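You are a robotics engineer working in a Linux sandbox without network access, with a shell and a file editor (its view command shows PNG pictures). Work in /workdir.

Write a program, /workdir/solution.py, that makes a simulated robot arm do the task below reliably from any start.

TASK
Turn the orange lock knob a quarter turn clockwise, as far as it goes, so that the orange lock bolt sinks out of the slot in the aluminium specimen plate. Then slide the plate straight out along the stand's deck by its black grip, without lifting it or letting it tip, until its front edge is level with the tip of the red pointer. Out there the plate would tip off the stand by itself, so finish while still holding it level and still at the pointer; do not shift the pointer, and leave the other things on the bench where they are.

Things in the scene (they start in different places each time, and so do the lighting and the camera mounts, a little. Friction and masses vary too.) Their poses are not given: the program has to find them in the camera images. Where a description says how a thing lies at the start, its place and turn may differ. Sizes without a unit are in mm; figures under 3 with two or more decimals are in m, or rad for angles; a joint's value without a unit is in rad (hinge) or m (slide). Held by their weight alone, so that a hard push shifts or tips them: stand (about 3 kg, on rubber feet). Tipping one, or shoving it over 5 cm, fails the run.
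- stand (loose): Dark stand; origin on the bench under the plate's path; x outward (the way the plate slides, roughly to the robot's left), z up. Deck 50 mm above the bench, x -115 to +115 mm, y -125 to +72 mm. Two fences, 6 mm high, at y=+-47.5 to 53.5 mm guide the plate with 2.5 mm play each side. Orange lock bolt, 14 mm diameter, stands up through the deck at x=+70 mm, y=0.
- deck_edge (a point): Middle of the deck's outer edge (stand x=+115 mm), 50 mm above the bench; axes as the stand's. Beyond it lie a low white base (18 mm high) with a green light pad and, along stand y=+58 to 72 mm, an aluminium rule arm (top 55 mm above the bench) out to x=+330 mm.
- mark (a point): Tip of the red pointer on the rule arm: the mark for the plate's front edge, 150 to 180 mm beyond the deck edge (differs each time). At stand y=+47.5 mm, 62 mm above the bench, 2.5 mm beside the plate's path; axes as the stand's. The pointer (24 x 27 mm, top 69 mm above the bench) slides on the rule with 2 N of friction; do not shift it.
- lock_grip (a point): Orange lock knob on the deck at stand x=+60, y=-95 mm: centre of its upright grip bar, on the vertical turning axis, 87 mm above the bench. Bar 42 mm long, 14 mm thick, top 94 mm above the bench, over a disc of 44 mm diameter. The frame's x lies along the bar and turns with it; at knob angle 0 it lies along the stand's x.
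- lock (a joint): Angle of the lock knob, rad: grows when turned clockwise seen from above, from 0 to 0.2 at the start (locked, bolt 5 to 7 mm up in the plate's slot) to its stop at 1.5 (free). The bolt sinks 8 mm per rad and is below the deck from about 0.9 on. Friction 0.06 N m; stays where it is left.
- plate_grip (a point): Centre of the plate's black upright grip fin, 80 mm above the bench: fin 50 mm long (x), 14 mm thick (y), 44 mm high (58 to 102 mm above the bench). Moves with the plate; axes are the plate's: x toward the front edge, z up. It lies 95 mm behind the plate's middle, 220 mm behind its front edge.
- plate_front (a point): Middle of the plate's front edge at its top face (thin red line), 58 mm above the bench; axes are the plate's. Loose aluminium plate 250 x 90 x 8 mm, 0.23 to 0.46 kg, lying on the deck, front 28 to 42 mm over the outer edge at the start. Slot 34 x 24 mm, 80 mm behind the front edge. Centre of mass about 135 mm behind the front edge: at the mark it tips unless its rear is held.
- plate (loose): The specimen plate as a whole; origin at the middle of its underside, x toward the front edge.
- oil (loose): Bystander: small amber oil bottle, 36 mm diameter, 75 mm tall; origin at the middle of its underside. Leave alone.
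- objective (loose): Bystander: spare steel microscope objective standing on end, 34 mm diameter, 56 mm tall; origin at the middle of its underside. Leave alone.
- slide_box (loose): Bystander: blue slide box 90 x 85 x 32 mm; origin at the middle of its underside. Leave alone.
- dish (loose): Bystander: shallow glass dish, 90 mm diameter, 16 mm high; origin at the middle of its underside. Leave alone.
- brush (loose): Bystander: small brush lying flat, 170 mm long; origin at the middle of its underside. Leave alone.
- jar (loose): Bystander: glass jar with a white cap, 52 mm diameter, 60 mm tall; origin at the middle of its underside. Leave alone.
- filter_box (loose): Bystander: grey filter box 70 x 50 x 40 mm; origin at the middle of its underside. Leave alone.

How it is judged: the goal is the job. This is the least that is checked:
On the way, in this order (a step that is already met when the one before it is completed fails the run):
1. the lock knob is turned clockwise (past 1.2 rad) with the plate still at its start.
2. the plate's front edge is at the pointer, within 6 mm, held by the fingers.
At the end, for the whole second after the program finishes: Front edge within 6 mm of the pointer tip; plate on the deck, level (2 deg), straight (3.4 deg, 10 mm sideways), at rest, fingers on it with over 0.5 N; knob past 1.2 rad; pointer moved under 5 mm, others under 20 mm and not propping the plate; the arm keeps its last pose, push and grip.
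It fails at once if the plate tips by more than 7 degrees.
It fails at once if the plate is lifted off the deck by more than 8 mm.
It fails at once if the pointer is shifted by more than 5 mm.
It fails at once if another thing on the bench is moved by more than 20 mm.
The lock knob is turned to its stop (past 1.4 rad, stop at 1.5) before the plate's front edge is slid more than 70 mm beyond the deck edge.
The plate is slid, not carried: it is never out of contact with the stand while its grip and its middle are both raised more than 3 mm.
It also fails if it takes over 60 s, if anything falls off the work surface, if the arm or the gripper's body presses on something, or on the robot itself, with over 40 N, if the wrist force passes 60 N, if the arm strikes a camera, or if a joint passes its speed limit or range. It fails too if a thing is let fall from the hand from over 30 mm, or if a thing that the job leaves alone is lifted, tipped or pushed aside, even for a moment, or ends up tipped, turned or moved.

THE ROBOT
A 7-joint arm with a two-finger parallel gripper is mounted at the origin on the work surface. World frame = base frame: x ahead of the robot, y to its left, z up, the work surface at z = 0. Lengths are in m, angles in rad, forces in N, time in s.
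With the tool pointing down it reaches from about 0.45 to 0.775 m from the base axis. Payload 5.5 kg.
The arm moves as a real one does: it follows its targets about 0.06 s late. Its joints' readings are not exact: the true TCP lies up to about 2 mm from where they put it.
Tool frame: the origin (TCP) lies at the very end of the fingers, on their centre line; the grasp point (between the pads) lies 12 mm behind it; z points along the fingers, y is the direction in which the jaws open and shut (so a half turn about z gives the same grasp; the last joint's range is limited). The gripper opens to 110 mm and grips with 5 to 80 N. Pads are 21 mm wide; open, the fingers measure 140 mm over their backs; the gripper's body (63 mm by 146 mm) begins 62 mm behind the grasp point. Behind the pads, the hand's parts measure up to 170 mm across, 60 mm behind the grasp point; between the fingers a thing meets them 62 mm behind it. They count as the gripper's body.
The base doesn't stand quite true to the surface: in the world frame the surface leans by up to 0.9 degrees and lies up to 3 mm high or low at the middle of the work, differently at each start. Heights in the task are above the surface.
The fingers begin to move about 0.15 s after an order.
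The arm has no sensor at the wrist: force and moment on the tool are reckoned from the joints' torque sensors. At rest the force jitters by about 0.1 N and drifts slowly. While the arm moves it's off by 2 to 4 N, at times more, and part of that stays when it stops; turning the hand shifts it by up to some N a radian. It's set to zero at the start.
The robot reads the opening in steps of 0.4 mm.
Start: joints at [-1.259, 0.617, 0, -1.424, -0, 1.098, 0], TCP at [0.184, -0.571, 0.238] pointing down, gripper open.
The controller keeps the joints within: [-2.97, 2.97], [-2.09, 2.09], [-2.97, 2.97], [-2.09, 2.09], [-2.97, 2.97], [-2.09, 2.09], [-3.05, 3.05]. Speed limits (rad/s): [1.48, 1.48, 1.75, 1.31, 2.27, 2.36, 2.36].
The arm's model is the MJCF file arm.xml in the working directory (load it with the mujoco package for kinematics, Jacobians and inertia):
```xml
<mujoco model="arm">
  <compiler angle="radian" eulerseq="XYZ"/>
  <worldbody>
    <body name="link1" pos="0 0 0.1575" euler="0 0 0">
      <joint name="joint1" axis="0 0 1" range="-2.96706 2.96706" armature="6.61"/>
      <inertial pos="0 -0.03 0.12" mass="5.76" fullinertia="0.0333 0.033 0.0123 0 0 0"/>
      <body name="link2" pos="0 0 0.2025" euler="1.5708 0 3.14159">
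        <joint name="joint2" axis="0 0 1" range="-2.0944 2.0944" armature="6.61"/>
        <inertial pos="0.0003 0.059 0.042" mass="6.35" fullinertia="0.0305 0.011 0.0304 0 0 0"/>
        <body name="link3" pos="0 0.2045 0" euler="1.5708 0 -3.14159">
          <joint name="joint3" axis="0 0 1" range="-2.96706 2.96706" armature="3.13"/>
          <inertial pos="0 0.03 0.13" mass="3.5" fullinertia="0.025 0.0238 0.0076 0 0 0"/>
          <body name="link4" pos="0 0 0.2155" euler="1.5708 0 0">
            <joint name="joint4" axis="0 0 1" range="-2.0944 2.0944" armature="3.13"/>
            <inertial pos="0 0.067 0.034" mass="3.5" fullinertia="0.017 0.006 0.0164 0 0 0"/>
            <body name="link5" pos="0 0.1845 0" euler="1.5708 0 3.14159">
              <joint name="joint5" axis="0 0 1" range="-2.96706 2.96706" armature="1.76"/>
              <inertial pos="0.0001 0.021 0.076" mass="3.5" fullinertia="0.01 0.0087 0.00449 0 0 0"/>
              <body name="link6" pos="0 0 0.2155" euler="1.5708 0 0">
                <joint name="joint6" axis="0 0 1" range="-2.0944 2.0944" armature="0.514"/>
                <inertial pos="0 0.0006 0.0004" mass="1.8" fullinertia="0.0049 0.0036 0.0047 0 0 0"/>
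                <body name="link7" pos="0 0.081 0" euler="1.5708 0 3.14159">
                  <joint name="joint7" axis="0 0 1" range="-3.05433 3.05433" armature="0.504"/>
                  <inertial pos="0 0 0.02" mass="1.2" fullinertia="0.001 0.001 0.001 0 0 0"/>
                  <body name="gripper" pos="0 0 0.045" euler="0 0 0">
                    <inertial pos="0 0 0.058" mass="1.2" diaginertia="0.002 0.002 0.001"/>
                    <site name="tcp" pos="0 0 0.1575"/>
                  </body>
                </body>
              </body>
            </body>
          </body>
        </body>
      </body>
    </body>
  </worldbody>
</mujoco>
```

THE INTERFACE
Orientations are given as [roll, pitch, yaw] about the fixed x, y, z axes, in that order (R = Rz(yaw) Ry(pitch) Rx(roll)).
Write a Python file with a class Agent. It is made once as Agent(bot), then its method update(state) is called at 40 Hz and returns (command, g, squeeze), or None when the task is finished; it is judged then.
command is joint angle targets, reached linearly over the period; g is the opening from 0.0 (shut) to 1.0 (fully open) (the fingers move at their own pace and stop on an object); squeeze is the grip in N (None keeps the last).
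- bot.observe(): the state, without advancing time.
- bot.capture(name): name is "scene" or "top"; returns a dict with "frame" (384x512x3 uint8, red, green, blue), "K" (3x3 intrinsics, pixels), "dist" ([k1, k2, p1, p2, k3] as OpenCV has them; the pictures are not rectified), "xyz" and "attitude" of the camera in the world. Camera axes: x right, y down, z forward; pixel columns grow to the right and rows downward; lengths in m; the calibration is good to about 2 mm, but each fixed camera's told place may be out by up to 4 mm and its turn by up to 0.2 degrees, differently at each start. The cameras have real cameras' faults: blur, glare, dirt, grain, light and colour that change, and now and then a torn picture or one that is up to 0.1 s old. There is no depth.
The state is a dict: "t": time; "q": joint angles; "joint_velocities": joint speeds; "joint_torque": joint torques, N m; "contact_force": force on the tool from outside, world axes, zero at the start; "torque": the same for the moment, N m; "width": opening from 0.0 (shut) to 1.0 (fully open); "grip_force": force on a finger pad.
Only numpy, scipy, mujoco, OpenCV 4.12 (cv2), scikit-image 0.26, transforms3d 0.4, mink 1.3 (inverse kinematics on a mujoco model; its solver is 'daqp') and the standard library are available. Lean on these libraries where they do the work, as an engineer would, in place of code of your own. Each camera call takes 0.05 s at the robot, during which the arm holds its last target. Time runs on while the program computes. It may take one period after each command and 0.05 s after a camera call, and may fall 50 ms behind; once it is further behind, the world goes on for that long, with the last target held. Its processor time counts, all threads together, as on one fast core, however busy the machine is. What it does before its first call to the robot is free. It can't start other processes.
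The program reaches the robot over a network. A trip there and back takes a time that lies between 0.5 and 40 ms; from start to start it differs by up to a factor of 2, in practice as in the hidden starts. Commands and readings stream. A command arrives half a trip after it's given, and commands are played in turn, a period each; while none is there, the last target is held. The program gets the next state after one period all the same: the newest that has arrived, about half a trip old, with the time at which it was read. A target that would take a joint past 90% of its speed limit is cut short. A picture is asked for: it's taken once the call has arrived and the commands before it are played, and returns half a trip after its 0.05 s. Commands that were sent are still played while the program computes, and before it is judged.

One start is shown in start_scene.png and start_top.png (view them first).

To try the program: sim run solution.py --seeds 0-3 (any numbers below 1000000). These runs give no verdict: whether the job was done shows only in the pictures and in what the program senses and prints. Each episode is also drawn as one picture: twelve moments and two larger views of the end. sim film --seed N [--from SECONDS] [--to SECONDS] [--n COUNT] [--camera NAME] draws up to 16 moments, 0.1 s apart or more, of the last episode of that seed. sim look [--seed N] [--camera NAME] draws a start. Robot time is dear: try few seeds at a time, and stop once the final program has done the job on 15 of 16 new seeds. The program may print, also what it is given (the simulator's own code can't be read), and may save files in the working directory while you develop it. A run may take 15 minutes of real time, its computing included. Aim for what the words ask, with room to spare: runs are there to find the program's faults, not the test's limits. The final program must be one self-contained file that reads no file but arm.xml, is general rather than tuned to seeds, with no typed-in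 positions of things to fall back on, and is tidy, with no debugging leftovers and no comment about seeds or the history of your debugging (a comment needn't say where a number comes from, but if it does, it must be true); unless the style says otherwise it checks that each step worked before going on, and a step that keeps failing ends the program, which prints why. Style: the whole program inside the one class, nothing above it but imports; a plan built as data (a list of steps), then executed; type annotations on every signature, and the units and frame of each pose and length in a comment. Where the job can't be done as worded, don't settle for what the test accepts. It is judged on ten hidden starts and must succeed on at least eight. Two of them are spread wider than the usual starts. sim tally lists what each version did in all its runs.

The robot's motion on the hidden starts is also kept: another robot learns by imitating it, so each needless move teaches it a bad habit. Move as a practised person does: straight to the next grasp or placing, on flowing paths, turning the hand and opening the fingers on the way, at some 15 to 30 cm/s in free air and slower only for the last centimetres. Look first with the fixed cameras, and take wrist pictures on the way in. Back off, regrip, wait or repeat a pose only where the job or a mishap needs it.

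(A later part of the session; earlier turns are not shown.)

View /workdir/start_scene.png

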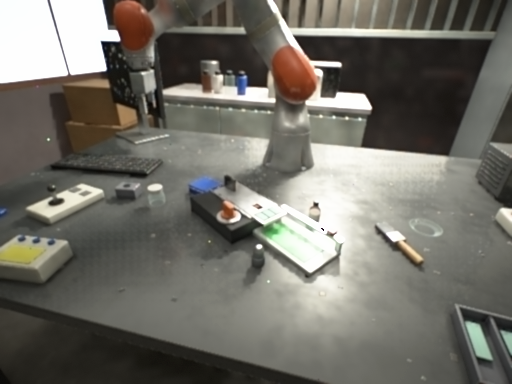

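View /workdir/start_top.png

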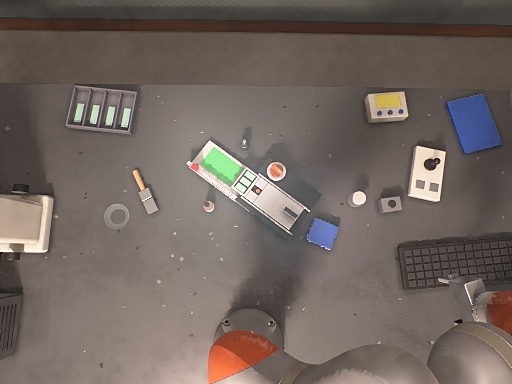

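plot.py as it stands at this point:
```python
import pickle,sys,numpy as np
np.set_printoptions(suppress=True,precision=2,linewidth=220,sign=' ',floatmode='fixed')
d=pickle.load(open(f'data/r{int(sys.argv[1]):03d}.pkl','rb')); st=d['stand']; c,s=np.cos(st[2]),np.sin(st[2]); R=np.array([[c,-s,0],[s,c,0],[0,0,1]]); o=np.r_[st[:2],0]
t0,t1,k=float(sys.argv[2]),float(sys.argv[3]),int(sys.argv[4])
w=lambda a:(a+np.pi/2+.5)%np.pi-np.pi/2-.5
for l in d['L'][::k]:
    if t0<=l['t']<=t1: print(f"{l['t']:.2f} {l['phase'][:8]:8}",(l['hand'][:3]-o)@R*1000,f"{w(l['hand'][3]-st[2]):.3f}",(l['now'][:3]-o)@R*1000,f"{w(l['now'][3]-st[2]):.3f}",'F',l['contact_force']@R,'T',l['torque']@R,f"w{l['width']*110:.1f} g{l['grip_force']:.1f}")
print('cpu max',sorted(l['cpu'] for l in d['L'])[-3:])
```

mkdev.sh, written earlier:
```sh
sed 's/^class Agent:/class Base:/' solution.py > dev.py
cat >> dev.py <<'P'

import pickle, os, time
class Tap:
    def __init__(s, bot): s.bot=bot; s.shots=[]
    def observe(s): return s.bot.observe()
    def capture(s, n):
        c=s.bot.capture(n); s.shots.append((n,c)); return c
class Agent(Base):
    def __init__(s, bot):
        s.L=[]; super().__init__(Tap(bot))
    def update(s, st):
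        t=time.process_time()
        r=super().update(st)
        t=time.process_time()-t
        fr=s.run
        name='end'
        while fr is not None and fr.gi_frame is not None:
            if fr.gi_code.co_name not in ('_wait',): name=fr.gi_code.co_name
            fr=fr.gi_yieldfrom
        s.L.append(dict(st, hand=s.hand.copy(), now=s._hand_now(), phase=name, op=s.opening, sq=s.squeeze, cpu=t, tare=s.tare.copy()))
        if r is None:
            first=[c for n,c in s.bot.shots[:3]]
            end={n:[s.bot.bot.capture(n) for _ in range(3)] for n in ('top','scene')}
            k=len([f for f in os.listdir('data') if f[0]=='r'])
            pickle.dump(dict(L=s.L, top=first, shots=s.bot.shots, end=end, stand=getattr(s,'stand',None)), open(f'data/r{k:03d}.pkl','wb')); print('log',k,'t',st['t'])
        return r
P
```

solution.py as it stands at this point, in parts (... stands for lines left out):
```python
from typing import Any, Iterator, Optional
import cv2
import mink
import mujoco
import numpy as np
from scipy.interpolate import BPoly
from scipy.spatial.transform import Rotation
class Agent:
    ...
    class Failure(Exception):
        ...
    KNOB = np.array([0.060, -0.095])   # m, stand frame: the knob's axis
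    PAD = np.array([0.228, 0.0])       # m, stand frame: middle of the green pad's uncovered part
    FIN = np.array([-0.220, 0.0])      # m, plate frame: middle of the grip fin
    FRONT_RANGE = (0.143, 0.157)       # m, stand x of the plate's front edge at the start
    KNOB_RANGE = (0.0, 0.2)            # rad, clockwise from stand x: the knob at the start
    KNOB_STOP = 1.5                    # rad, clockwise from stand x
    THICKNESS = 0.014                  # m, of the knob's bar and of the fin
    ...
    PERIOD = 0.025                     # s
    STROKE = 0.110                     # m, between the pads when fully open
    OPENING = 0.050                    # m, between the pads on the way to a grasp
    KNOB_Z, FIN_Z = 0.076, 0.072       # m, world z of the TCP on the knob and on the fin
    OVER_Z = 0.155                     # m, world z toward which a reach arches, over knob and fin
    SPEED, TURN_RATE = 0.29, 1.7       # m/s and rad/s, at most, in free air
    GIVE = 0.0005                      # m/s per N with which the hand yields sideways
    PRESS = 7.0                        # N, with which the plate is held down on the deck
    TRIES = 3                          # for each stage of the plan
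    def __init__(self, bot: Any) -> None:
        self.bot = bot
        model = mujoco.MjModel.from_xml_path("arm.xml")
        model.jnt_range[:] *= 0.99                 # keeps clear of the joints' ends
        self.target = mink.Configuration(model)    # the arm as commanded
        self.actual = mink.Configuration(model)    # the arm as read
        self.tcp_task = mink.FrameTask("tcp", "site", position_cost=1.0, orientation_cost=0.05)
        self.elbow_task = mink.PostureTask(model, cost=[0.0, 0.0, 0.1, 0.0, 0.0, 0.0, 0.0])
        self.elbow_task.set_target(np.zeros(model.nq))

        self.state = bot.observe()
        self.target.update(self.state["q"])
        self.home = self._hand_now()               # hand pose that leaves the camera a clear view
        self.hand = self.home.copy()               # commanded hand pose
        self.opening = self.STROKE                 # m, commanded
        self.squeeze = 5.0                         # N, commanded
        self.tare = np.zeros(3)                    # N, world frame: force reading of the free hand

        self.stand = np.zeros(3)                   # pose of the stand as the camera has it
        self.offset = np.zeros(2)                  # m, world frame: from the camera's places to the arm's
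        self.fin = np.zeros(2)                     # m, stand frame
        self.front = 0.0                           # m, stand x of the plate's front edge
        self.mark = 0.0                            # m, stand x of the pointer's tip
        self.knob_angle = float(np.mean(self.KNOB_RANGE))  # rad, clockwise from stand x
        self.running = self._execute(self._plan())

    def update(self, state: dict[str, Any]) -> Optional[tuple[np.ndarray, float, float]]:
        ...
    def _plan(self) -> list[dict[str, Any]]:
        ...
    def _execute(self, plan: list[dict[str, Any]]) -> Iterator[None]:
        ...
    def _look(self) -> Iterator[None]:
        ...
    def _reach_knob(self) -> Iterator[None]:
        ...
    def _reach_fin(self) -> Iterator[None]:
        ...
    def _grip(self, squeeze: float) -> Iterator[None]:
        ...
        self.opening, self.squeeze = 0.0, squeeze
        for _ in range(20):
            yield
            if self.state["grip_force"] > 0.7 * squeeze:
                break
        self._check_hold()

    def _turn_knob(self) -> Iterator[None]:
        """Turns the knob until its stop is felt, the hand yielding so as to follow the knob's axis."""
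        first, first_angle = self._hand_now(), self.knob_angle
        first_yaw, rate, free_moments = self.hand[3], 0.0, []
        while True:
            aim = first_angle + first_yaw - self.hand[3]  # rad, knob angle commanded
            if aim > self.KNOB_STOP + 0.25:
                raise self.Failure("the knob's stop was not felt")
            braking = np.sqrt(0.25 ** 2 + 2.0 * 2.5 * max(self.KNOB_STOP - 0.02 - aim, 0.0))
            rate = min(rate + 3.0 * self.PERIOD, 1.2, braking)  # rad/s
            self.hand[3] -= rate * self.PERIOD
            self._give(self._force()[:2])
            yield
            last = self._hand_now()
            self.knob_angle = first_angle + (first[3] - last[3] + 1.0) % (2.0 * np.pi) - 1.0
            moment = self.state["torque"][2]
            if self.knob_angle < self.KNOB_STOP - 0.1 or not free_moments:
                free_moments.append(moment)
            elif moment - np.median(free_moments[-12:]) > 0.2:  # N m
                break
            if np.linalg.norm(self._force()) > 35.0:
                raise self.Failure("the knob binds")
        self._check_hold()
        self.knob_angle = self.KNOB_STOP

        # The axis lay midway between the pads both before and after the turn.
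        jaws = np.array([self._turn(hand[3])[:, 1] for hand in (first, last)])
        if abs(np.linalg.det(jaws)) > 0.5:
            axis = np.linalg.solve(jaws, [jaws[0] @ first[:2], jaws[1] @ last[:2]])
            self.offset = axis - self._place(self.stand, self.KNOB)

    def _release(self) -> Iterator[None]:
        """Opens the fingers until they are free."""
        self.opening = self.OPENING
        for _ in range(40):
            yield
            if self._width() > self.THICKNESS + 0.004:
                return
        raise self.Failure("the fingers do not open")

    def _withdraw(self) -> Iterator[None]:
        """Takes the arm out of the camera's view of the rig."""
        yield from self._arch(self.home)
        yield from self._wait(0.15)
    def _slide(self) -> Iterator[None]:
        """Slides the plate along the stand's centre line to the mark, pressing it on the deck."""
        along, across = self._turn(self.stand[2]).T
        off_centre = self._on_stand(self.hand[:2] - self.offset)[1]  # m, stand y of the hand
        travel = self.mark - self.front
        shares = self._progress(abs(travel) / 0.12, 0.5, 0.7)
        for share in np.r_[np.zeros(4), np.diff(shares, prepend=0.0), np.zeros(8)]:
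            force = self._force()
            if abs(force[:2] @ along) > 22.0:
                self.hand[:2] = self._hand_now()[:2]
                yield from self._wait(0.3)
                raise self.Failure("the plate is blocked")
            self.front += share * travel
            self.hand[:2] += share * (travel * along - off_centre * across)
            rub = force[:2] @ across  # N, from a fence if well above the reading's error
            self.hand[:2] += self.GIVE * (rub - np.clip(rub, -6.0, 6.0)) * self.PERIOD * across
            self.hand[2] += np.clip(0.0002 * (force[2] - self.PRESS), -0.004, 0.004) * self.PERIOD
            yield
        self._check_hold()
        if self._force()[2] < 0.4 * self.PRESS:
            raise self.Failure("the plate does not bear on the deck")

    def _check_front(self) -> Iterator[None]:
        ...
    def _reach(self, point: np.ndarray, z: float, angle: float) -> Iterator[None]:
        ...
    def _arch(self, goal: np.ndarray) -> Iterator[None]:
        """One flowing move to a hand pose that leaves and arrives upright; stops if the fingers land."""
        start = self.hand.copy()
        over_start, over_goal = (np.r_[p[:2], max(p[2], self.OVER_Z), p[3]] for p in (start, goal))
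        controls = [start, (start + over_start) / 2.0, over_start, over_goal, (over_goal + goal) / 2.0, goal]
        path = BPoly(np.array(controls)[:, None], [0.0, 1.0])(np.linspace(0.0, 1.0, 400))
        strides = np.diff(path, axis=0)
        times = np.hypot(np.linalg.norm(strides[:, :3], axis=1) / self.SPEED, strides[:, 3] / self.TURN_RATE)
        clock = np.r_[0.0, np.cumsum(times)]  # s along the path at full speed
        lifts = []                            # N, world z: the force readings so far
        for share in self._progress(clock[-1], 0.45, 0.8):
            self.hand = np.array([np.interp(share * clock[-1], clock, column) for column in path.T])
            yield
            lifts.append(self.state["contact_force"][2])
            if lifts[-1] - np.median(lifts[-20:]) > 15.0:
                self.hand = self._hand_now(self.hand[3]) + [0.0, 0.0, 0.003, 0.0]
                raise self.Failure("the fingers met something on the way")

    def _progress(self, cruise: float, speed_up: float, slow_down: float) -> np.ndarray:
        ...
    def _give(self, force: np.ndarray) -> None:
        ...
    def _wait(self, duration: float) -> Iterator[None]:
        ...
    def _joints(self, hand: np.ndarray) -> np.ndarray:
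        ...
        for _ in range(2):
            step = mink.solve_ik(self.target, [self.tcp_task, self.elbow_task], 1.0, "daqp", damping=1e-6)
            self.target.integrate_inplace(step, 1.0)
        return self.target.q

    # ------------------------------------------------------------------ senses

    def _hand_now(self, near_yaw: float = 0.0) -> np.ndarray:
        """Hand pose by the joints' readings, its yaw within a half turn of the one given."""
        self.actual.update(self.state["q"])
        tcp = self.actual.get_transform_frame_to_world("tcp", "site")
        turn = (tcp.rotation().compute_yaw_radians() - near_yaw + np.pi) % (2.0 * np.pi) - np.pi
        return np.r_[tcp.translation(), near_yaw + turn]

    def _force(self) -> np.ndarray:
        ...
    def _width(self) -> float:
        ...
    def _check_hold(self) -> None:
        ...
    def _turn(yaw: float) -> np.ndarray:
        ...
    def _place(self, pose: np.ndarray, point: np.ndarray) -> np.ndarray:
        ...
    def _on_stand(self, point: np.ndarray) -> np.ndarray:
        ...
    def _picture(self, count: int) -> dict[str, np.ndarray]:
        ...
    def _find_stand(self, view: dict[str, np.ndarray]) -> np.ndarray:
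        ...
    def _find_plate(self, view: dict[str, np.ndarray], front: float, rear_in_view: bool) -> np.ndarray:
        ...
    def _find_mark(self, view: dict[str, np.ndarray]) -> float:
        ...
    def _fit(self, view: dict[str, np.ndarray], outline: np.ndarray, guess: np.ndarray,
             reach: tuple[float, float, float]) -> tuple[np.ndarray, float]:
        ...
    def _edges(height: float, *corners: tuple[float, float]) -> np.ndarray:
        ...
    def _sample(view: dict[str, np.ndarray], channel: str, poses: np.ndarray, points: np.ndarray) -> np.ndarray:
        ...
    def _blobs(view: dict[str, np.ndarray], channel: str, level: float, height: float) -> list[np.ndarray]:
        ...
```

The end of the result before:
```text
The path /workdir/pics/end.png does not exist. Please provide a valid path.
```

```bash
cd /workdir; sed -i 's/fr=s.run$/fr=s.running/' mkdev.sh; sh mkdev.sh; sim run dev.py --seeds 1-4 | tee out.txt; python summ.py $(awk '$1=="log"{print $2}' out.txt)
```

View /workdir/pics/end.png

```text
seed 1: ran (12.88 s)
  peaks (forces smoothed over 0.04 s; joint_speed as a share of its limit): {'wrist_N': 10.64, 'joint_speed': 0.7}
  printed:
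    The front edge is seen -1.7 mm from the pointer's tip.
    Done: the plate is held at the pointer.
    log 661 t 11.1417 stand [ 4.730e-01 -1.000e-03  1.369e+00] offset [-5.4 -2.1]
seed 2: ran (12.61 s)
  peaks (forces smoothed over 0.04 s; joint_speed as a share of its limit): {'wrist_N': 14.79, 'joint_speed': 0.66}
  printed:
    The front edge is seen -0.2 mm from the pointer's tip.
    Done: the plate is held at the pointer.
    log 588 t 10.9 stand [ 0.515 -0.11   0.851] offset [-3.6  2.7]
seed 3: ran (12.62 s)
  peaks (forces smoothed over 0.04 s; joint_speed as a share of its limit): {'wrist_N': 12.73, 'joint_speed': 0.69}
  printed:
    The front edge is seen -0.5 mm from the pointer's tip.
    Done: the plate is held at the pointer.
    log 458 t 10.9333 stand [ 0.526 -0.063  1.142] offset [2.2 1.4]
seed 4: ran (12.32 s)
  peaks (forces smoothed over 0.04 s; joint_speed as a share of its limit): {'wrist_N': 11.41, 'joint_speed': 0.67}
  printed:
    The front edge is seen -0.7 mm from the pointer's tip.
    Done: the plate is held at the pointer.
    log 625 t 10.625 stand [ 0.502 -0.079  0.845] offset [ 3.4 -1.2]
seed 1 drawn, picture: /workdir/pics/film_13_1.png
seed 2 drawn, picture: /workdir/pics/film_13_2.png
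seed 3 drawn, picture: /workdir/pics/film_13_3.png
seed 4 drawn, picture: /workdir/pics/film_13_4.png
4 run
661 _look:0.03s _arch:3.65s _grip:0.65s F11 _turn_knob:1.68s F14 stop1.51 w14.0 _release:0.23s _arch:1.90s _grip:0.53s F1 _slide:1.90s Fx-4 Fy-3/2 Fz3/7/6 dz-0.4 _check_front:0.03s end:0.03s q4 -1.94
588 _look:0.03s _arch:3.20s _grip:0.88s F11 _turn_knob:1.60s F10 stop1.49 w14.0 _release:0.20s _arch:1.90s _grip:0.50s F1 _slide:2.05s Fx-6 Fy-2/2 Fz6/14/7 dz1.3 _check_front:0.03s end:0.03s q4 -1.86
458 _look:0.03s _arch:3.48s _grip:0.83s F11 _turn_knob:1.62s F5 stop1.50 w14.0 _release:0.20s _arch:1.88s _grip:0.50s F1 _slide:1.88s Fx-4 Fy-1/2 Fz6/15/7 dz1.1 _check_front:0.03s end:0.03s q4 -1.79
625 _look:0.03s _arch:3.25s _grip:0.65s F11 _turn_knob:1.62s F12 stop1.50 w14.0 _release:0.20s _arch:1.88s _grip:0.50s F2 _slide:1.98s Fx-7 Fy-2/2 Fz0/7/7 dz-1.1 _check_front:0.03s end:0.03s q4 -1.9
```

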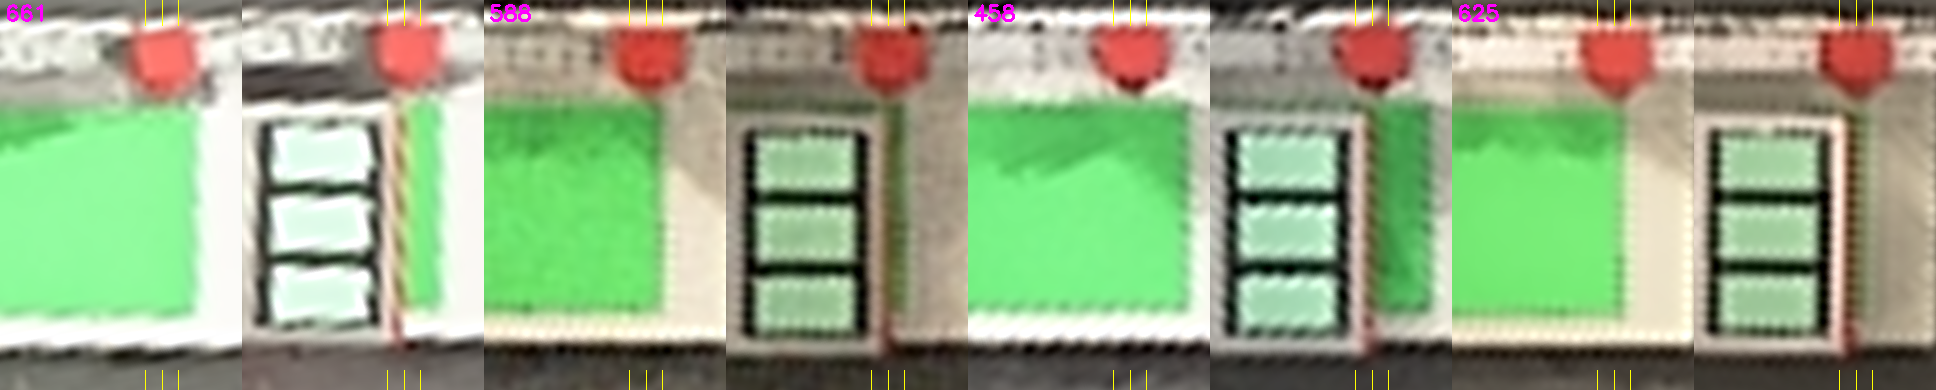

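```bash
cd /workdir; python plot.py 661 3.7 6.9 2; python plot.py 625 3.4 6.3 3
```

View /workdir/pics/film_13_1.png

```text
3.70 _arch    [ 59.49 -94.80  84.55] -0.102 [ 55.89 -93.32  94.02] -0.116 F [ 7.15  1.61 -2.17] T [-0.07 -0.41 -0.37] w50.2 g0.0
3.75 _arch    [ 59.90 -94.96  80.98] -0.100 [ 58.57 -94.33  88.83] -0.106 F [ 8.06  1.30 -2.16] T [-0.04 -0.37 -0.37] w50.2 g0.0
3.80 _arch    [ 59.99 -94.99  78.52] -0.100 [ 59.76 -94.78  84.31] -0.102 F [ 8.23  2.47 -2.43] T [ 0.00 -0.35 -0.47] w50.2 g0.0
3.85 _arch    [ 60.00 -95.00  77.02] -0.100 [ 60.06 -94.86  80.72] -0.100 F [ 6.63  2.52 -1.91] T [ 0.03 -0.23 -0.41] w50.2 g0.0
3.90 _arch    [ 60.00 -95.00  76.27] -0.100 [ 60.05 -94.87  78.28] -0.100 F [ 5.88  3.00 -0.02] T [ 0.10 -0.07 -0.42] w50.2 g0.0
3.95 _arch    [ 60.00 -95.00  76.02] -0.100 [ 60.01 -94.88  76.84] -0.100 F [ 6.04  2.22  0.42] T [ 0.09 -0.06 -0.37] w50.2 g0.0
4.00 _arch    [ 60.00 -95.00  76.00] -0.100 [ 59.99 -94.90  76.15] -0.100 F [ 5.85  2.84  0.20] T [ 0.09 -0.10 -0.41] w50.2 g0.0
4.05 _grip    [ 60.00 -95.00  76.00] -0.100 [ 59.99 -94.93  75.94] -0.100 F [ 5.95  3.17  0.38] T [ 0.09 -0.09 -0.44] w50.2 g0.0
4.10 _grip    [ 60.00 -95.00  76.00] -0.100 [ 59.99 -94.97  75.94] -0.100 F [ 6.12  3.13  0.25] T [ 0.08 -0.13 -0.43] w50.2 g0.0
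4.15 _grip    [ 60.00 -95.00  76.00] -0.100 [ 60.00 -94.99  75.97] -0.100 F [ 6.05  3.03  0.37] T [ 0.09 -0.13 -0.43] w50.2 g0.0
4.20 _grip    [ 60.00 -95.00  76.00] -0.100 [ 60.00 -95.00  75.99] -0.100 F [ 5.96  3.05  0.37] T [ 0.08 -0.12 -0.43] w50.2 g0.0
4.25 _grip    [ 60.00 -95.00  76.00] -0.100 [ 60.00 -95.00  76.00] -0.100 F [ 5.99  3.08  0.26] T [ 0.08 -0.13 -0.43] w46.0 g0.0
4.30 _grip    [ 60.00 -95.00  76.00] -0.100 [ 60.00 -95.00  76.00] -0.100 F [ 6.03  3.17  0.35] T [ 0.09 -0.12 -0.44] w40.0 g0.0
4.35 _grip    [ 60.00 -94.99  76.00] -0.100 [ 60.00 -95.00  76.00] -0.100 F [ 6.06  3.21  0.31] T [ 0.08 -0.13 -0.45] w32.8 g0.0
4.40 _grip    [ 60.00 -95.01  76.00] -0.100 [ 60.00 -95.00  76.00] -0.100 F [ 5.17  1.87  0.55] T [-0.64  0.05 -0.38] w25.3 g2.8
4.45 _grip    [ 59.89 -96.13  76.00] -0.100 [ 59.94 -95.64  76.14] -0.100 F [ 3.61 -7.26 -5.25] T [-1.81  0.06 -0.30] w23.4 g5.0
4.50 _grip    [ 59.79 -97.09  76.00] -0.100 [ 59.81 -95.94  76.13] -0.100 F [ 3.04 -6.32 -4.35] T [-1.72  0.18 -0.28] w21.5 g4.9
4.55 _grip    [ 59.74 -97.63  76.00] -0.100 [ 59.75 -96.91  76.15] -0.100 F [ 4.03 -6.90 -4.71] T [-1.80  0.11 -0.33] w16.6 g5.0
4.60 _grip    [ 59.72 -97.75  76.00] -0.100 [ 59.69 -97.50  76.10] -0.100 F [ 6.24  3.83  1.35] T [ 0.39 -0.30 -0.35] w14.3 g5.0
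4.65 _grip    [ 59.73 -97.73  76.00] -0.100 [ 59.72 -97.59  76.04] -0.100 F [ 5.24  6.39  4.38] T [ 0.81 -0.24 -0.36] w14.0 g5.0
4.70 _turn_kn [ 59.71 -97.63  76.00] -0.106 [ 59.75 -97.57  76.04] -0.100 F [ 5.24  6.73  5.07] T [ 0.89 -0.20 -0.40] w14.0 g14.9
4.75 _turn_kn [ 59.69 -97.56  76.00] -0.119 [ 59.75 -97.55  76.04] -0.101 F [ 5.38  5.81  4.67] T [ 0.75 -0.18 -0.37] w14.0 g14.9
4.80 _turn_kn [ 59.69 -97.52  76.00] -0.139 [ 59.75 -97.55  76.06] -0.107 F [ 5.94  3.77  3.86] T [ 0.42 -0.18 -0.33] w14.0 g14.9
4.85 _turn_kn [ 59.67 -97.54  76.00] -0.168 [ 59.74 -97.56  76.08] -0.121 F [ 5.00  1.81  3.86] T [ 0.16 -0.08 -0.25] w14.0 g14.9
4.90 _turn_kn [ 59.65 -97.58  76.00] -0.203 [ 59.72 -97.63  76.09] -0.142 F [ 5.19  1.17  2.87] T [-0.08 -0.07 -0.30] w14.0 g14.9
4.95 _turn_kn [ 59.60 -97.66  76.00] -0.246 [ 59.69 -97.73  76.10] -0.171 F [ 4.09 -0.80  0.71] T [-0.37 -0.11 -0.21] w14.0 g14.9
5.00 _turn_kn [ 59.55 -97.77  76.00] -0.297 [ 59.65 -97.85  76.11] -0.207 F [ 3.58 -1.03  0.41] T [-0.57 -0.04 -0.26] w14.0 g14.9
5.05 _turn_kn [ 59.53 -97.91  76.00] -0.355 [ 59.59 -98.02  76.12] -0.251 F [ 5.31 -2.32  0.33] T [-0.76 -0.00 -0.33] w14.0 g14.9
5.10 _turn_kn [ 59.50 -98.08  76.00] -0.415 [ 59.53 -98.22  76.13] -0.302 F [ 5.65 -4.83 -0.10] T [-1.03  0.10 -0.28] w14.0 g14.9
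5.15 _turn_kn [ 59.48 -98.30  76.00] -0.475 [ 59.45 -98.46  76.14] -0.360 F [ 4.97 -5.79 -0.29] T [-1.26  0.30 -0.32] w14.0 g14.9
5.20 _turn_kn [ 59.42 -98.53  76.00] -0.535 [ 59.36 -98.71  76.15] -0.420 F [ 3.91 -6.84 -1.32] T [-1.45  0.47 -0.32] w14.0 g14.9
5.25 _turn_kn [ 59.36 -98.78  76.00] -0.595 [ 59.25 -98.98  76.15] -0.480 F [ 3.25 -6.50 -2.07] T [-1.56  0.64 -0.40] w14.0 g14.9
5.30 _turn_kn [ 59.25 -99.03  76.00] -0.655 [ 59.13 -99.24  76.15] -0.540 F [ 1.01 -6.58 -1.82] T [-1.57  0.87 -0.34] w14.0 g14.9
5.35 _turn_kn [ 59.11 -99.29  76.00] -0.715 [ 58.98 -99.50  76.15] -0.600 F [-0.83 -7.64 -1.64] T [-1.60  1.07 -0.23] w14.0 g14.9
5.40 _turn_kn [ 58.94 -99.56  76.00] -0.775 [ 58.82 -99.76  76.15] -0.660 F [-1.17 -8.07  0.00] T [-1.51  1.24 -0.23] w14.0 g14.9
5.45 _turn_kn [ 58.74 -99.81  76.00] -0.835 [  58.63 -100.01   76.15] -0.720 F [-2.60 -6.75 -0.92] T [-1.49  1.29 -0.20] w14.0 g14.9
5.50 _turn_kn [  58.54 -100.06   76.00] -0.895 [  58.42 -100.25   76.14] -0.780 F [-1.86 -6.88 -1.62] T [-1.49  1.29 -0.27] w14.0 g14.9
5.55 _turn_kn [  58.37 -100.32   76.00] -0.955 [  58.20 -100.48   76.14] -0.840 F [-1.09 -7.40 -1.37] T [-1.45  1.29 -0.30] w14.0 g14.9
5.60 _turn_kn [  58.16 -100.52   76.00] -1.015 [  57.98 -100.70   76.14] -0.900 F [-1.74 -3.67 -0.64] T [-1.23  1.42 -0.40] w14.0 g14.9
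5.65 _turn_kn [  57.94 -100.71   76.00] -1.075 [  57.75 -100.90   76.13] -0.960 F [-2.95 -4.76 -1.16] T [-1.22  1.56 -0.31] w14.0 g14.9
5.70 _turn_kn [  57.71 -100.92   76.00] -1.135 [  57.50 -101.08   76.13] -1.020 F [-4.16 -5.14  1.16] T [-1.04  1.71 -0.24] w14.0 g15.0
5.75 _turn_kn [  57.45 -101.14   76.00] -1.195 [  57.25 -101.25   76.12] -1.080 F [-4.54 -6.13  1.84] T [-0.95  1.81 -0.21] w14.0 g15.0
5.80 _turn_kn [  57.17 -101.35   76.00] -1.254 [  56.98 -101.41   76.12] -1.140 F [-5.56 -5.35  1.50] T [-0.91  1.84 -0.15] w14.0 g15.0
5.85 _turn_kn [  56.88 -101.53   76.00] -1.307 [  56.70 -101.57   76.11] -1.200 F [-5.89 -3.54  1.83] T [-0.68  1.91 -0.16] w14.0 g15.0
5.90 _turn_kn [  56.63 -101.66   76.00] -1.353 [  56.41 -101.71   76.10] -1.258 F [-3.80 -1.69  2.56] T [-0.46  1.84 -0.34] w14.0 g15.0
5.95 _turn_kn [  56.39 -101.76   76.00] -1.394 [  56.14 -101.81   76.10] -1.311 F [-3.77 -0.87  3.06] T [-0.27  1.80 -0.31] w14.0 g15.0
6.00 _turn_kn [  56.12 -101.83   76.00] -1.427 [  55.90 -101.89   76.09] -1.357 F [-5.30  0.22  3.87] T [-0.12  1.80 -0.17] w14.0 g15.0
6.05 _turn_kn [  55.85 -101.95   76.00] -1.454 [  55.67 -101.95   76.09] -1.396 F [-4.21 -2.12  4.32] T [-0.08  1.69 -0.23] w14.0 g15.0
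6.10 _turn_kn [  55.63 -102.07   76.00] -1.474 [  55.46 -101.99   76.08] -1.429 F [-2.27 -1.04  3.18] T [-0.04  1.45 -0.30] w14.0 g15.0
6.15 _turn_kn [  55.44 -102.14   76.00] -1.488 [  55.29 -102.05   76.08] -1.455 F [-1.53  0.89  3.70] T [ 0.19  1.24 -0.27] w14.0 g15.0
6.20 _turn_kn [  55.26 -102.16   76.00] -1.501 [  55.15 -102.09   76.07] -1.475 F [-0.67  2.65  4.03] T [ 0.37  1.04 -0.24] w14.0 g15.0
6.25 _turn_kn [  55.11 -102.17   76.00] -1.513 [  55.04 -102.11   76.07] -1.489 F [ 0.54  2.69  4.56] T [ 0.45  0.82 -0.26] w14.0 g15.0
6.30 _turn_kn [  54.99 -102.17   76.00] -1.526 [  54.95 -102.12   76.07] -1.502 F [ 1.60  3.37  3.84] T [ 0.42  0.64 -0.24] w14.0 g15.0
6.35 _release [  54.94 -102.17   76.00] -1.532 [  54.89 -102.14   76.07] -1.514 F [ 2.03  3.17  3.28] T [ 0.37  0.41  0.03] w14.0 g15.1
6.40 _release [  54.94 -102.17   76.00] -1.532 [  54.87 -102.15   76.07] -1.526 F [ 2.77  3.07  3.86] T [ 0.38  0.25  0.14] w14.0 g15.3
6.45 _release [  54.94 -102.17   76.00] -1.532 [  54.87 -102.17   76.08] -1.531 F [ 3.28  2.12  3.43] T [ 0.29  0.22  0.09] w14.3 g15.4
6.50 _release [  54.94 -102.17   76.00] -1.532 [  54.88 -102.17   76.08] -1.532 F [ 3.05  1.84  3.29] T [ 0.25  0.25  0.11] w14.3 g15.4
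6.55 _release [  54.94 -102.17   76.00] -1.532 [  54.91 -102.18   76.06] -1.532 F [ 4.74  1.25 -0.49] T [ 0.02 -0.10 -0.35] w17.4 g0.0
6.60 _arch    [  54.94 -102.17   76.14] -1.532 [  54.94 -102.18   76.02] -1.532 F [ 4.77  0.79 -0.49] T [-0.02 -0.11 -0.36] w30.9 g0.0
6.65 _arch    [  54.94 -102.17   77.13] -1.532 [  54.94 -102.16   76.02] -1.532 F [ 4.81  0.77 -0.47] T [-0.00 -0.12 -0.37] w43.4 g0.0
6.70 _arch    [  54.94 -102.16   79.74] -1.532 [  54.93 -102.12   76.23] -1.532 F [ 4.49  0.98 -0.98] T [ 0.00 -0.11 -0.34] w47.5 g0.0
6.75 _arch    [  54.85 -102.09   84.51] -1.531 [  54.92 -102.06   77.32] -1.532 F [ 4.13  0.41 -2.01] T [-0.05 -0.09 -0.31] w49.0 g0.0
6.80 _arch    [  54.36 -101.71   91.66] -1.525 [  54.89 -101.97   80.03] -1.532 F [ 4.70 -1.50 -2.53] T [-0.07 -0.12 -0.40] w49.8 g0.0
6.85 _arch    [  52.76 -100.43  100.53] -1.505 [  54.76 -101.81   84.91] -1.530 F [ 5.81 -0.71 -3.35] T [-0.12 -0.14 -0.45] w49.8 g0.0
6.90 _arch    [ 49.47 -97.81 109.29] -1.466 [  54.20 -101.33   92.13] -1.522 F [ 5.14 -2.53 -3.05] T [-0.22 -0.13 -0.38] w49.8 g0.0
cpu max [0.008032768000000079, 0.024649268999999974, 0.07208634199999997]
3.46 _arch    [ 60.00 -95.00  76.25] -0.100 [ 60.00 -94.85  77.87] -0.100 F [ 5.48 -5.04 -0.14] T [-0.75 -0.87 -0.41] w50.2 g0.0
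3.53 _arch    [ 60.00 -95.00  76.00] -0.100 [ 59.96 -94.90  76.27] -0.100 F [ 5.44 -4.30  0.29] T [-0.65 -0.87 -0.38] w50.2 g0.0
3.61 _grip    [ 60.00 -95.00  76.00] -0.100 [ 59.97 -94.95  75.92] -0.100 F [ 5.56 -4.51  0.44] T [-0.68 -0.88 -0.39] w50.2 g0.0
3.68 _grip    [ 60.00 -95.00  76.00] -0.100 [ 59.99 -94.99  75.97] -0.100 F [ 5.82 -4.48  0.48] T [-0.67 -0.89 -0.38] w50.2 g0.0
3.76 _grip    [ 60.00 -95.00  76.00] -0.100 [ 60.00 -95.00  75.99] -0.100 F [ 5.68 -4.28  0.48] T [-0.64 -0.89 -0.37] w49.4 g0.0
3.83 _grip    [ 60.00 -94.99  76.00] -0.100 [ 60.00 -95.00  76.00] -0.100 F [ 5.70 -4.25  0.61] T [-0.63 -0.89 -0.38] w41.9 g0.0
3.91 _grip    [ 60.00 -94.99  76.00] -0.100 [ 60.00 -94.99  76.00] -0.100 F [ 5.71 -4.25  0.50] T [-0.63 -0.89 -0.38] w31.3 g0.0
3.98 _grip    [ 60.00 -94.98  76.00] -0.100 [ 60.00 -94.99  76.00] -0.100 F [ 5.69 -4.25  0.61] T [-0.63 -0.90 -0.38] w20.4 g0.0
4.06 _grip    [ 59.96 -95.40  76.00] -0.100 [ 59.76 -95.62  76.10] -0.100 F [  3.88 -14.04  -3.80] T [-2.49 -0.51 -0.35] w14.0 g5.0
4.13 _grip    [ 59.94 -95.59  76.00] -0.100 [ 59.70 -95.80  76.05] -0.100 F [ 3.03 -8.40 -0.06] T [-1.36 -0.39 -0.34] w14.0 g5.0
4.21 _grip    [ 59.93 -95.69  76.00] -0.100 [ 59.70 -95.85  76.04] -0.100 F [ 2.74 -6.81  0.97] T [-1.05 -0.33 -0.35] w14.0 g5.0
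4.28 _turn_kn [ 59.82 -95.76  76.00] -0.111 [ 59.70 -95.88  76.03] -0.101 F [ 2.68 -5.91  1.47] T [-0.85 -0.32 -0.34] w14.0 g15.0
4.36 _turn_kn [ 59.73 -95.80  76.00] -0.139 [ 59.67 -95.87  76.03] -0.109 F [ 3.33 -5.03  1.72] T [-0.68 -0.49 -0.29] w14.0 g15.0
4.43 _turn_kn [ 59.67 -95.75  76.00] -0.184 [ 59.66 -95.81  76.02] -0.134 F [ 4.93 -2.65  1.94] T [-0.25 -0.78 -0.24] w14.0 g15.0
4.51 _turn_kn [ 59.62 -95.65  76.00] -0.246 [ 59.68 -95.68  76.01] -0.176 F [ 4.79 -1.72  1.23] T [-0.08 -0.74 -0.21] w14.0 g15.0
4.58 _turn_kn [ 59.61 -95.47  76.00] -0.325 [ 59.72 -95.46  76.00] -0.235 F [ 5.68  1.46  2.39] T [ 0.48 -0.97 -0.11] w14.0 g15.0
4.66 _turn_kn [ 59.63 -95.24  76.00] -0.415 [ 59.83 -95.14  76.00] -0.311 F [ 6.26  2.18  2.67] T [ 0.67 -1.11 -0.13] w14.0 g15.0
4.73 _turn_kn [ 59.71 -94.95  76.00] -0.505 [ 59.95 -94.80  75.99] -0.399 F [ 8.13  3.74  4.47] T [ 0.97 -1.56 -0.11] w14.0 g15.0
4.81 _turn_kn [ 59.78 -94.66  76.00] -0.595 [ 60.11 -94.44  75.99] -0.489 F [ 7.47  3.35  3.45] T [ 0.91 -1.45 -0.13] w14.0 g15.0
4.88 _turn_kn [ 59.91 -94.31  76.00] -0.685 [ 60.28 -94.09  75.99] -0.579 F [ 10.00   4.88   2.72] T [ 1.13 -1.86 -0.07] w14.0 g15.0
4.96 _turn_kn [ 60.09 -93.96  76.00] -0.775 [ 60.50 -93.75  75.99] -0.669 F [ 9.34  4.88  2.72] T [ 1.09 -1.81 -0.04] w14.0 g15.0
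5.03 _turn_kn [ 60.30 -93.60  76.00] -0.865 [ 60.75 -93.41  76.00] -0.759 F [ 12.09   5.07   1.10] T [ 1.08 -2.21  0.03] w14.0 g15.0
5.11 _turn_kn [ 60.54 -93.25  76.00] -0.955 [ 61.03 -93.10  76.01] -0.849 F [11.72  5.13 -0.52] T [ 1.04 -2.14  0.08] w14.0 g15.0
5.18 _turn_kn [ 60.80 -92.95  76.00] -1.045 [ 61.33 -92.80  76.02] -0.939 F [ 13.21   2.71   0.44] T [ 0.60 -2.50  0.03] w14.0 g15.0
5.26 _turn_kn [ 61.03 -92.74  76.00] -1.135 [ 61.58 -92.58  76.02] -1.029 F [ 10.52   0.65   0.93] T [ 0.18 -2.08 -0.02] w14.0 g15.0
5.33 _turn_kn [ 61.25 -92.54  76.00] -1.225 [ 61.80 -92.42  76.03] -1.119 F [11.90  1.32 -0.84] T [ 0.28 -2.18  0.07] w14.0 g15.0
5.41 _turn_kn [ 61.49 -92.31  76.00] -1.307 [ 62.01 -92.27  76.03] -1.209 F [12.61  1.32 -0.89] T [ 0.21 -2.28  0.15] w14.0 g15.0
5.48 _turn_kn [ 61.74 -92.15  76.00] -1.374 [ 62.24 -92.13  76.04] -1.293 F [12.13 -0.99 -2.11] T [-0.21 -2.17  0.09] w14.0 g15.0
5.56 _turn_kn [ 61.95 -92.03  76.00] -1.427 [ 62.48 -92.03  76.05] -1.362 F [11.84 -0.45 -3.19] T [-0.15 -2.07  0.15] w14.0 g15.0
5.63 _turn_kn [ 62.18 -91.91  76.00] -1.465 [ 62.68 -91.96  76.05] -1.418 F [11.67 -1.43 -4.26] T [-0.29 -1.98  0.14] w14.0 g15.0
5.71 _turn_kn [ 62.39 -91.81  76.00] -1.488 [ 62.88 -91.90  76.06] -1.458 F [11.31 -2.59 -3.17] T [-0.58 -1.96  0.14] w14.0 g15.0
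5.78 _turn_kn [ 62.56 -91.73  76.00] -1.507 [ 63.02 -91.85  76.06] -1.484 F [10.13 -2.32 -4.44] T [-0.52 -1.67  0.16] w14.0 g15.0
5.86 _release [ 62.66 -91.69  76.00] -1.519 [ 63.13 -91.80  76.05] -1.503 F [ 9.05 -3.80 -3.05] T [-0.70 -1.54  0.34] w14.0 g15.1
5.93 _release [ 62.66 -91.69  76.00] -1.519 [ 63.18 -91.72  76.05] -1.518 F [ 7.48 -1.96 -2.12] T [-0.42 -1.31  0.44] w14.0 g15.2
6.01 _release [ 62.66 -91.69  76.00] -1.519 [ 63.17 -91.72  76.05] -1.519 F [ 7.47 -2.16 -2.41] T [-0.44 -1.33  0.45] w14.0 g15.3
6.08 _arch    [ 62.66 -91.69  76.14] -1.519 [ 62.81 -91.64  76.00] -1.519 F [ 1.10 -1.36 -0.32] T [-0.20 -0.18  0.02] w25.7 g0.0
6.16 _arch    [ 62.66 -91.69  78.19] -1.519 [ 62.66 -91.67  76.10] -1.519 F [ 1.34 -1.60 -1.04] T [-0.23 -0.19  0.00] w44.5 g0.0
6.23 _arch    [ 62.56 -91.62  84.51] -1.518 [ 62.60 -91.58  77.63] -1.519 F [ 1.57 -1.84 -0.99] T [-0.31 -0.27  0.01] w48.7 g0.0
cpu max [0.01050213600000005, 0.01822232299999993, 0.06557453500000004]
```

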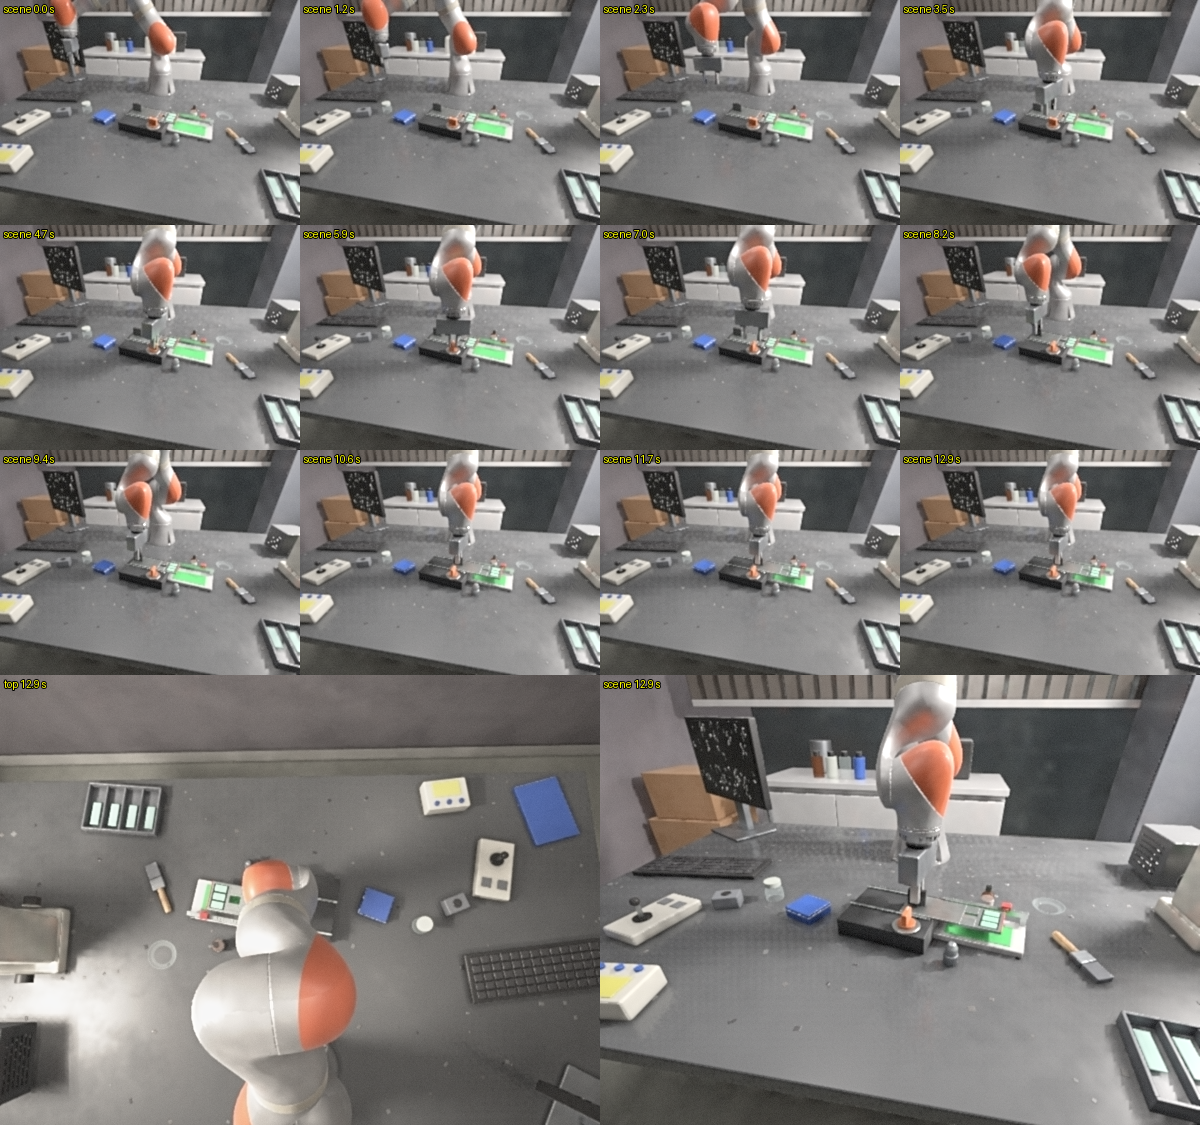

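```bash
cd /workdir; python - <<'E'
s=open('solution.py').read()
a=s.index('    def _turn_knob'); b=s.index('    def _release')
s=s[:a]+'''    def _turn_knob(self) -> Iterator[None]:
        """Turns the knob until its stop is felt, the hand following the knob round its true axis."""
        first, first_angle = self._hand_now(), self.knob_angle
        first_bar = self._turn(first[3])[:, 0]
        lever = 0.0        # m along the bar from the hand to the axis
        rate = 0.0         # rad/s
        moments = []       # N m, world z: the readings while the knob turns freely
        while True:
            aim = first_angle + first[3] - self.hand[3]  # rad, knob angle commanded
            if aim > self.KNOB_STOP + 0.25:
                raise self.Failure("the knob's stop was not felt")
            braking = np.sqrt(0.25 ** 2 + 2.0 * 2.5 * max(self.KNOB_STOP - 0.02 - aim, 0.0))
            rate = min(rate + 2.0 * self.PERIOD, 1.1, braking)
            self.hand[3] -= rate * self.PERIOD
            self.hand[:2] += lever * rate * self.PERIOD * self._turn(self.hand[3])[:, 1]
            self._give(self._force()[:2])
            yield
            last = self._hand_now()
            self.knob_angle = first_angle + first[3] - last[3]
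            # The bar carries an off-axis hand along a chord that grows with the lever.
            chord = first_bar - self._turn(last[3])[:, 0]
            lever = np.clip(chord @ (last - first)[:2] / (chord @ chord + 0.005), -0.012, 0.012)
            moment = self.state["torque"][2]
            if self.knob_angle < self.KNOB_STOP - 0.1 or not moments:
                moments.append(moment)
            elif moment - np.median(moments[-12:]) > 0.2:
                break
            if np.linalg.norm(self._force()) > 35.0:
                raise self.Failure("the knob binds")
        self._check_hold()
        self.knob_angle = self.KNOB_STOP

        # The axis lay midway between the pads both before and after the turn.
        jaws = np.array([self._turn(hand[3])[:, 1] for hand in (first, last)])
        if abs(np.linalg.det(jaws)) > 0.5:
            axis = np.linalg.solve(jaws, [jaws[0] @ first[:2], jaws[1] @ last[:2]])
            self.offset = axis - self._place(self.stand, self.KNOB)

'''+s[b:]
s=s.replace('''    def _hand_now(self, near_yaw: float = 0.0) -> np.ndarray:
        """Hand pose by the joints' readings, its yaw within a half turn of the one given."""''','''    def _hand_now(self) -> np.ndarray:
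        """Hand pose by the joints' readings, its yaw within a half turn of the commanded one."""''')
s=s.replace("- near_yaw + np.pi","- self.hand[3] + np.pi").replace("near_yaw + turn","self.hand[3] + turn").replace("self._hand_now(self.hand[3])","self._hand_now()")
s=s.replace('''        self.home = self._hand_now()               # hand pose that leaves the camera a clear view
        self.hand = self.home.copy()               # commanded hand pose
''','''        tcp = self.target.get_transform_frame_to_world("tcp", "site")
        self.hand = np.r_[tcp.translation(), tcp.rotation().compute_yaw_radians()]  # commanded hand pose
        self.home = self.hand.copy()               # hand pose that leaves the camera a clear view
''')
s=s.replace("0.0002 * (force[2]","0.00025 * (force[2]")
open('solution.py','w').write(s)
s=open('summ.py').read()
s=s.replace("    ims=[]\n","""    G=[cv2.GaussianBlur(rect(l[0],np.mean([x['frame'] for x in l],0).astype(np.float32).mean(2),st,.018,(.305,.36),(-.07,.09),s=.001),(0,0),1) for l in (d['top'],d['end']['top'])]
    G=[np.hypot(cv2.Sobel(g,5,1,0),cv2.Sobel(g,5,0,1)) for g in G]
    W=cv2.findTransformECC(G[0],G[1],np.eye(2,3,dtype=np.float32),cv2.MOTION_TRANSLATION)[1]
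    print('     stand far end moved (mm)',W[:,2]*[1,-1])
    ims=[]
""")
open('summ.py','w').write(s)
E
python summ.py 0 661 588 458 625 2>&1 | tail -2; python summ.py 661 588 458 625 | grep moved
sh mkdev.sh; sim run dev.py --seeds 1-1 | tee out.txt
# stress: add an artificial camera error
sed 's/c=s.bot.capture(n); /c=s.bot.capture(n); c=dict(c,xyz=c["xyz"]+np.array([0.005,0.005,0])); /' dev.py > dev_err.py; cp data/r661.pkl data/r900.pkl;  sim run dev_err.py --seeds 1-2 | tee out2.txt;  python summ.py 900 $(awk '$1=="log"{print $2}' out2.txt)
```

```text
                             ~^^^^^^^^
KeyError: 'mark'
     stand far end moved (mm) [0.2 2.8]
     stand far end moved (mm) [0. 0.]
     stand far end moved (mm) [-0.2  0.1]
     stand far end moved (mm) [-0.3 -0. ]
seed 1: ran (13.03 s)
  peaks (forces smoothed over 0.04 s; joint_speed as a share of its limit): {'wrist_N': 10.64, 'joint_speed': 0.7}
  printed:
    The front edge is seen -1.4 mm from the pointer's tip.
    Done: the plate is held at the pointer.
    log 661 t 11.2917 stand [ 4.730e-01 -1.000e-03  1.369e+00] offset [-5.6 -2.1]
seed 1 drawn, picture: /workdir/pics/film_14_1.png
1 run
seed 1: ran (13.13 s)
  peaks (forces smoothed over 0.04 s; joint_speed as a share of its limit): {'wrist_N': 10.25, 'joint_speed': 0.69}
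  printed:
    The front edge is seen -1.5 mm from the pointer's tip.
    Done: the plate is held at the pointer.
    log 661 t 11.3917 stand [0.478 0.004 1.369] offset [-11.6  -0.1]
seed 2: ran (12.73 s)
  peaks (forces smoothed over 0.04 s; joint_speed as a share of its limit): {'wrist_N': 13.67, 'joint_speed': 0.66}
  printed:
    The front edge is seen +0.1 mm from the pointer's tip.
    Done: the plate is held at the pointer.
    log 588 t 11.025 stand [ 0.52  -0.105  0.851] offset [-10.7   2.9]
seed 1 drawn, picture: /workdir/pics/film_16_1.png
seed 2 drawn, picture: /workdir/pics/film_16_2.png
2 run
900 _look:0.03s _arch:3.65s _grip:0.65s F11 _turn_knob:1.83s F5 stop1.50 w14.0 _release:0.23s _arch:1.90s _grip:0.53s F1 _slide:1.90s Fx-4 Fy-3/2 Fz3/7/7 dz-0.4 _check_front:0.03s end:0.03s q4 -1.94
     stand far end moved (mm) [0.2 2.8]
661 _look:0.03s _arch:3.65s _grip:0.68s F11 _turn_knob:1.90s F9 stop1.52 w14.0 _release:0.23s _arch:1.90s _grip:0.53s F2 _slide:1.90s Fx-4 Fy-3/2 Fz3/8/7 dz-0.4 _check_front:0.03s end:0.03s q4 -1.93
     stand far end moved (mm) [-5.8  4.3]
588 _look:0.03s _arch:3.23s _grip:0.80s F12 _turn_knob:1.78s F10 stop1.49 w14.0 _release:0.20s _arch:1.90s _grip:0.50s F2 _slide:2.05s Fx-6 Fy-3/1 Fz7/14/7 dz1.3 _check_front:0.03s end:0.03s q4 -1.86
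     stand far end moved (mm) [-6.9  0.5]
```

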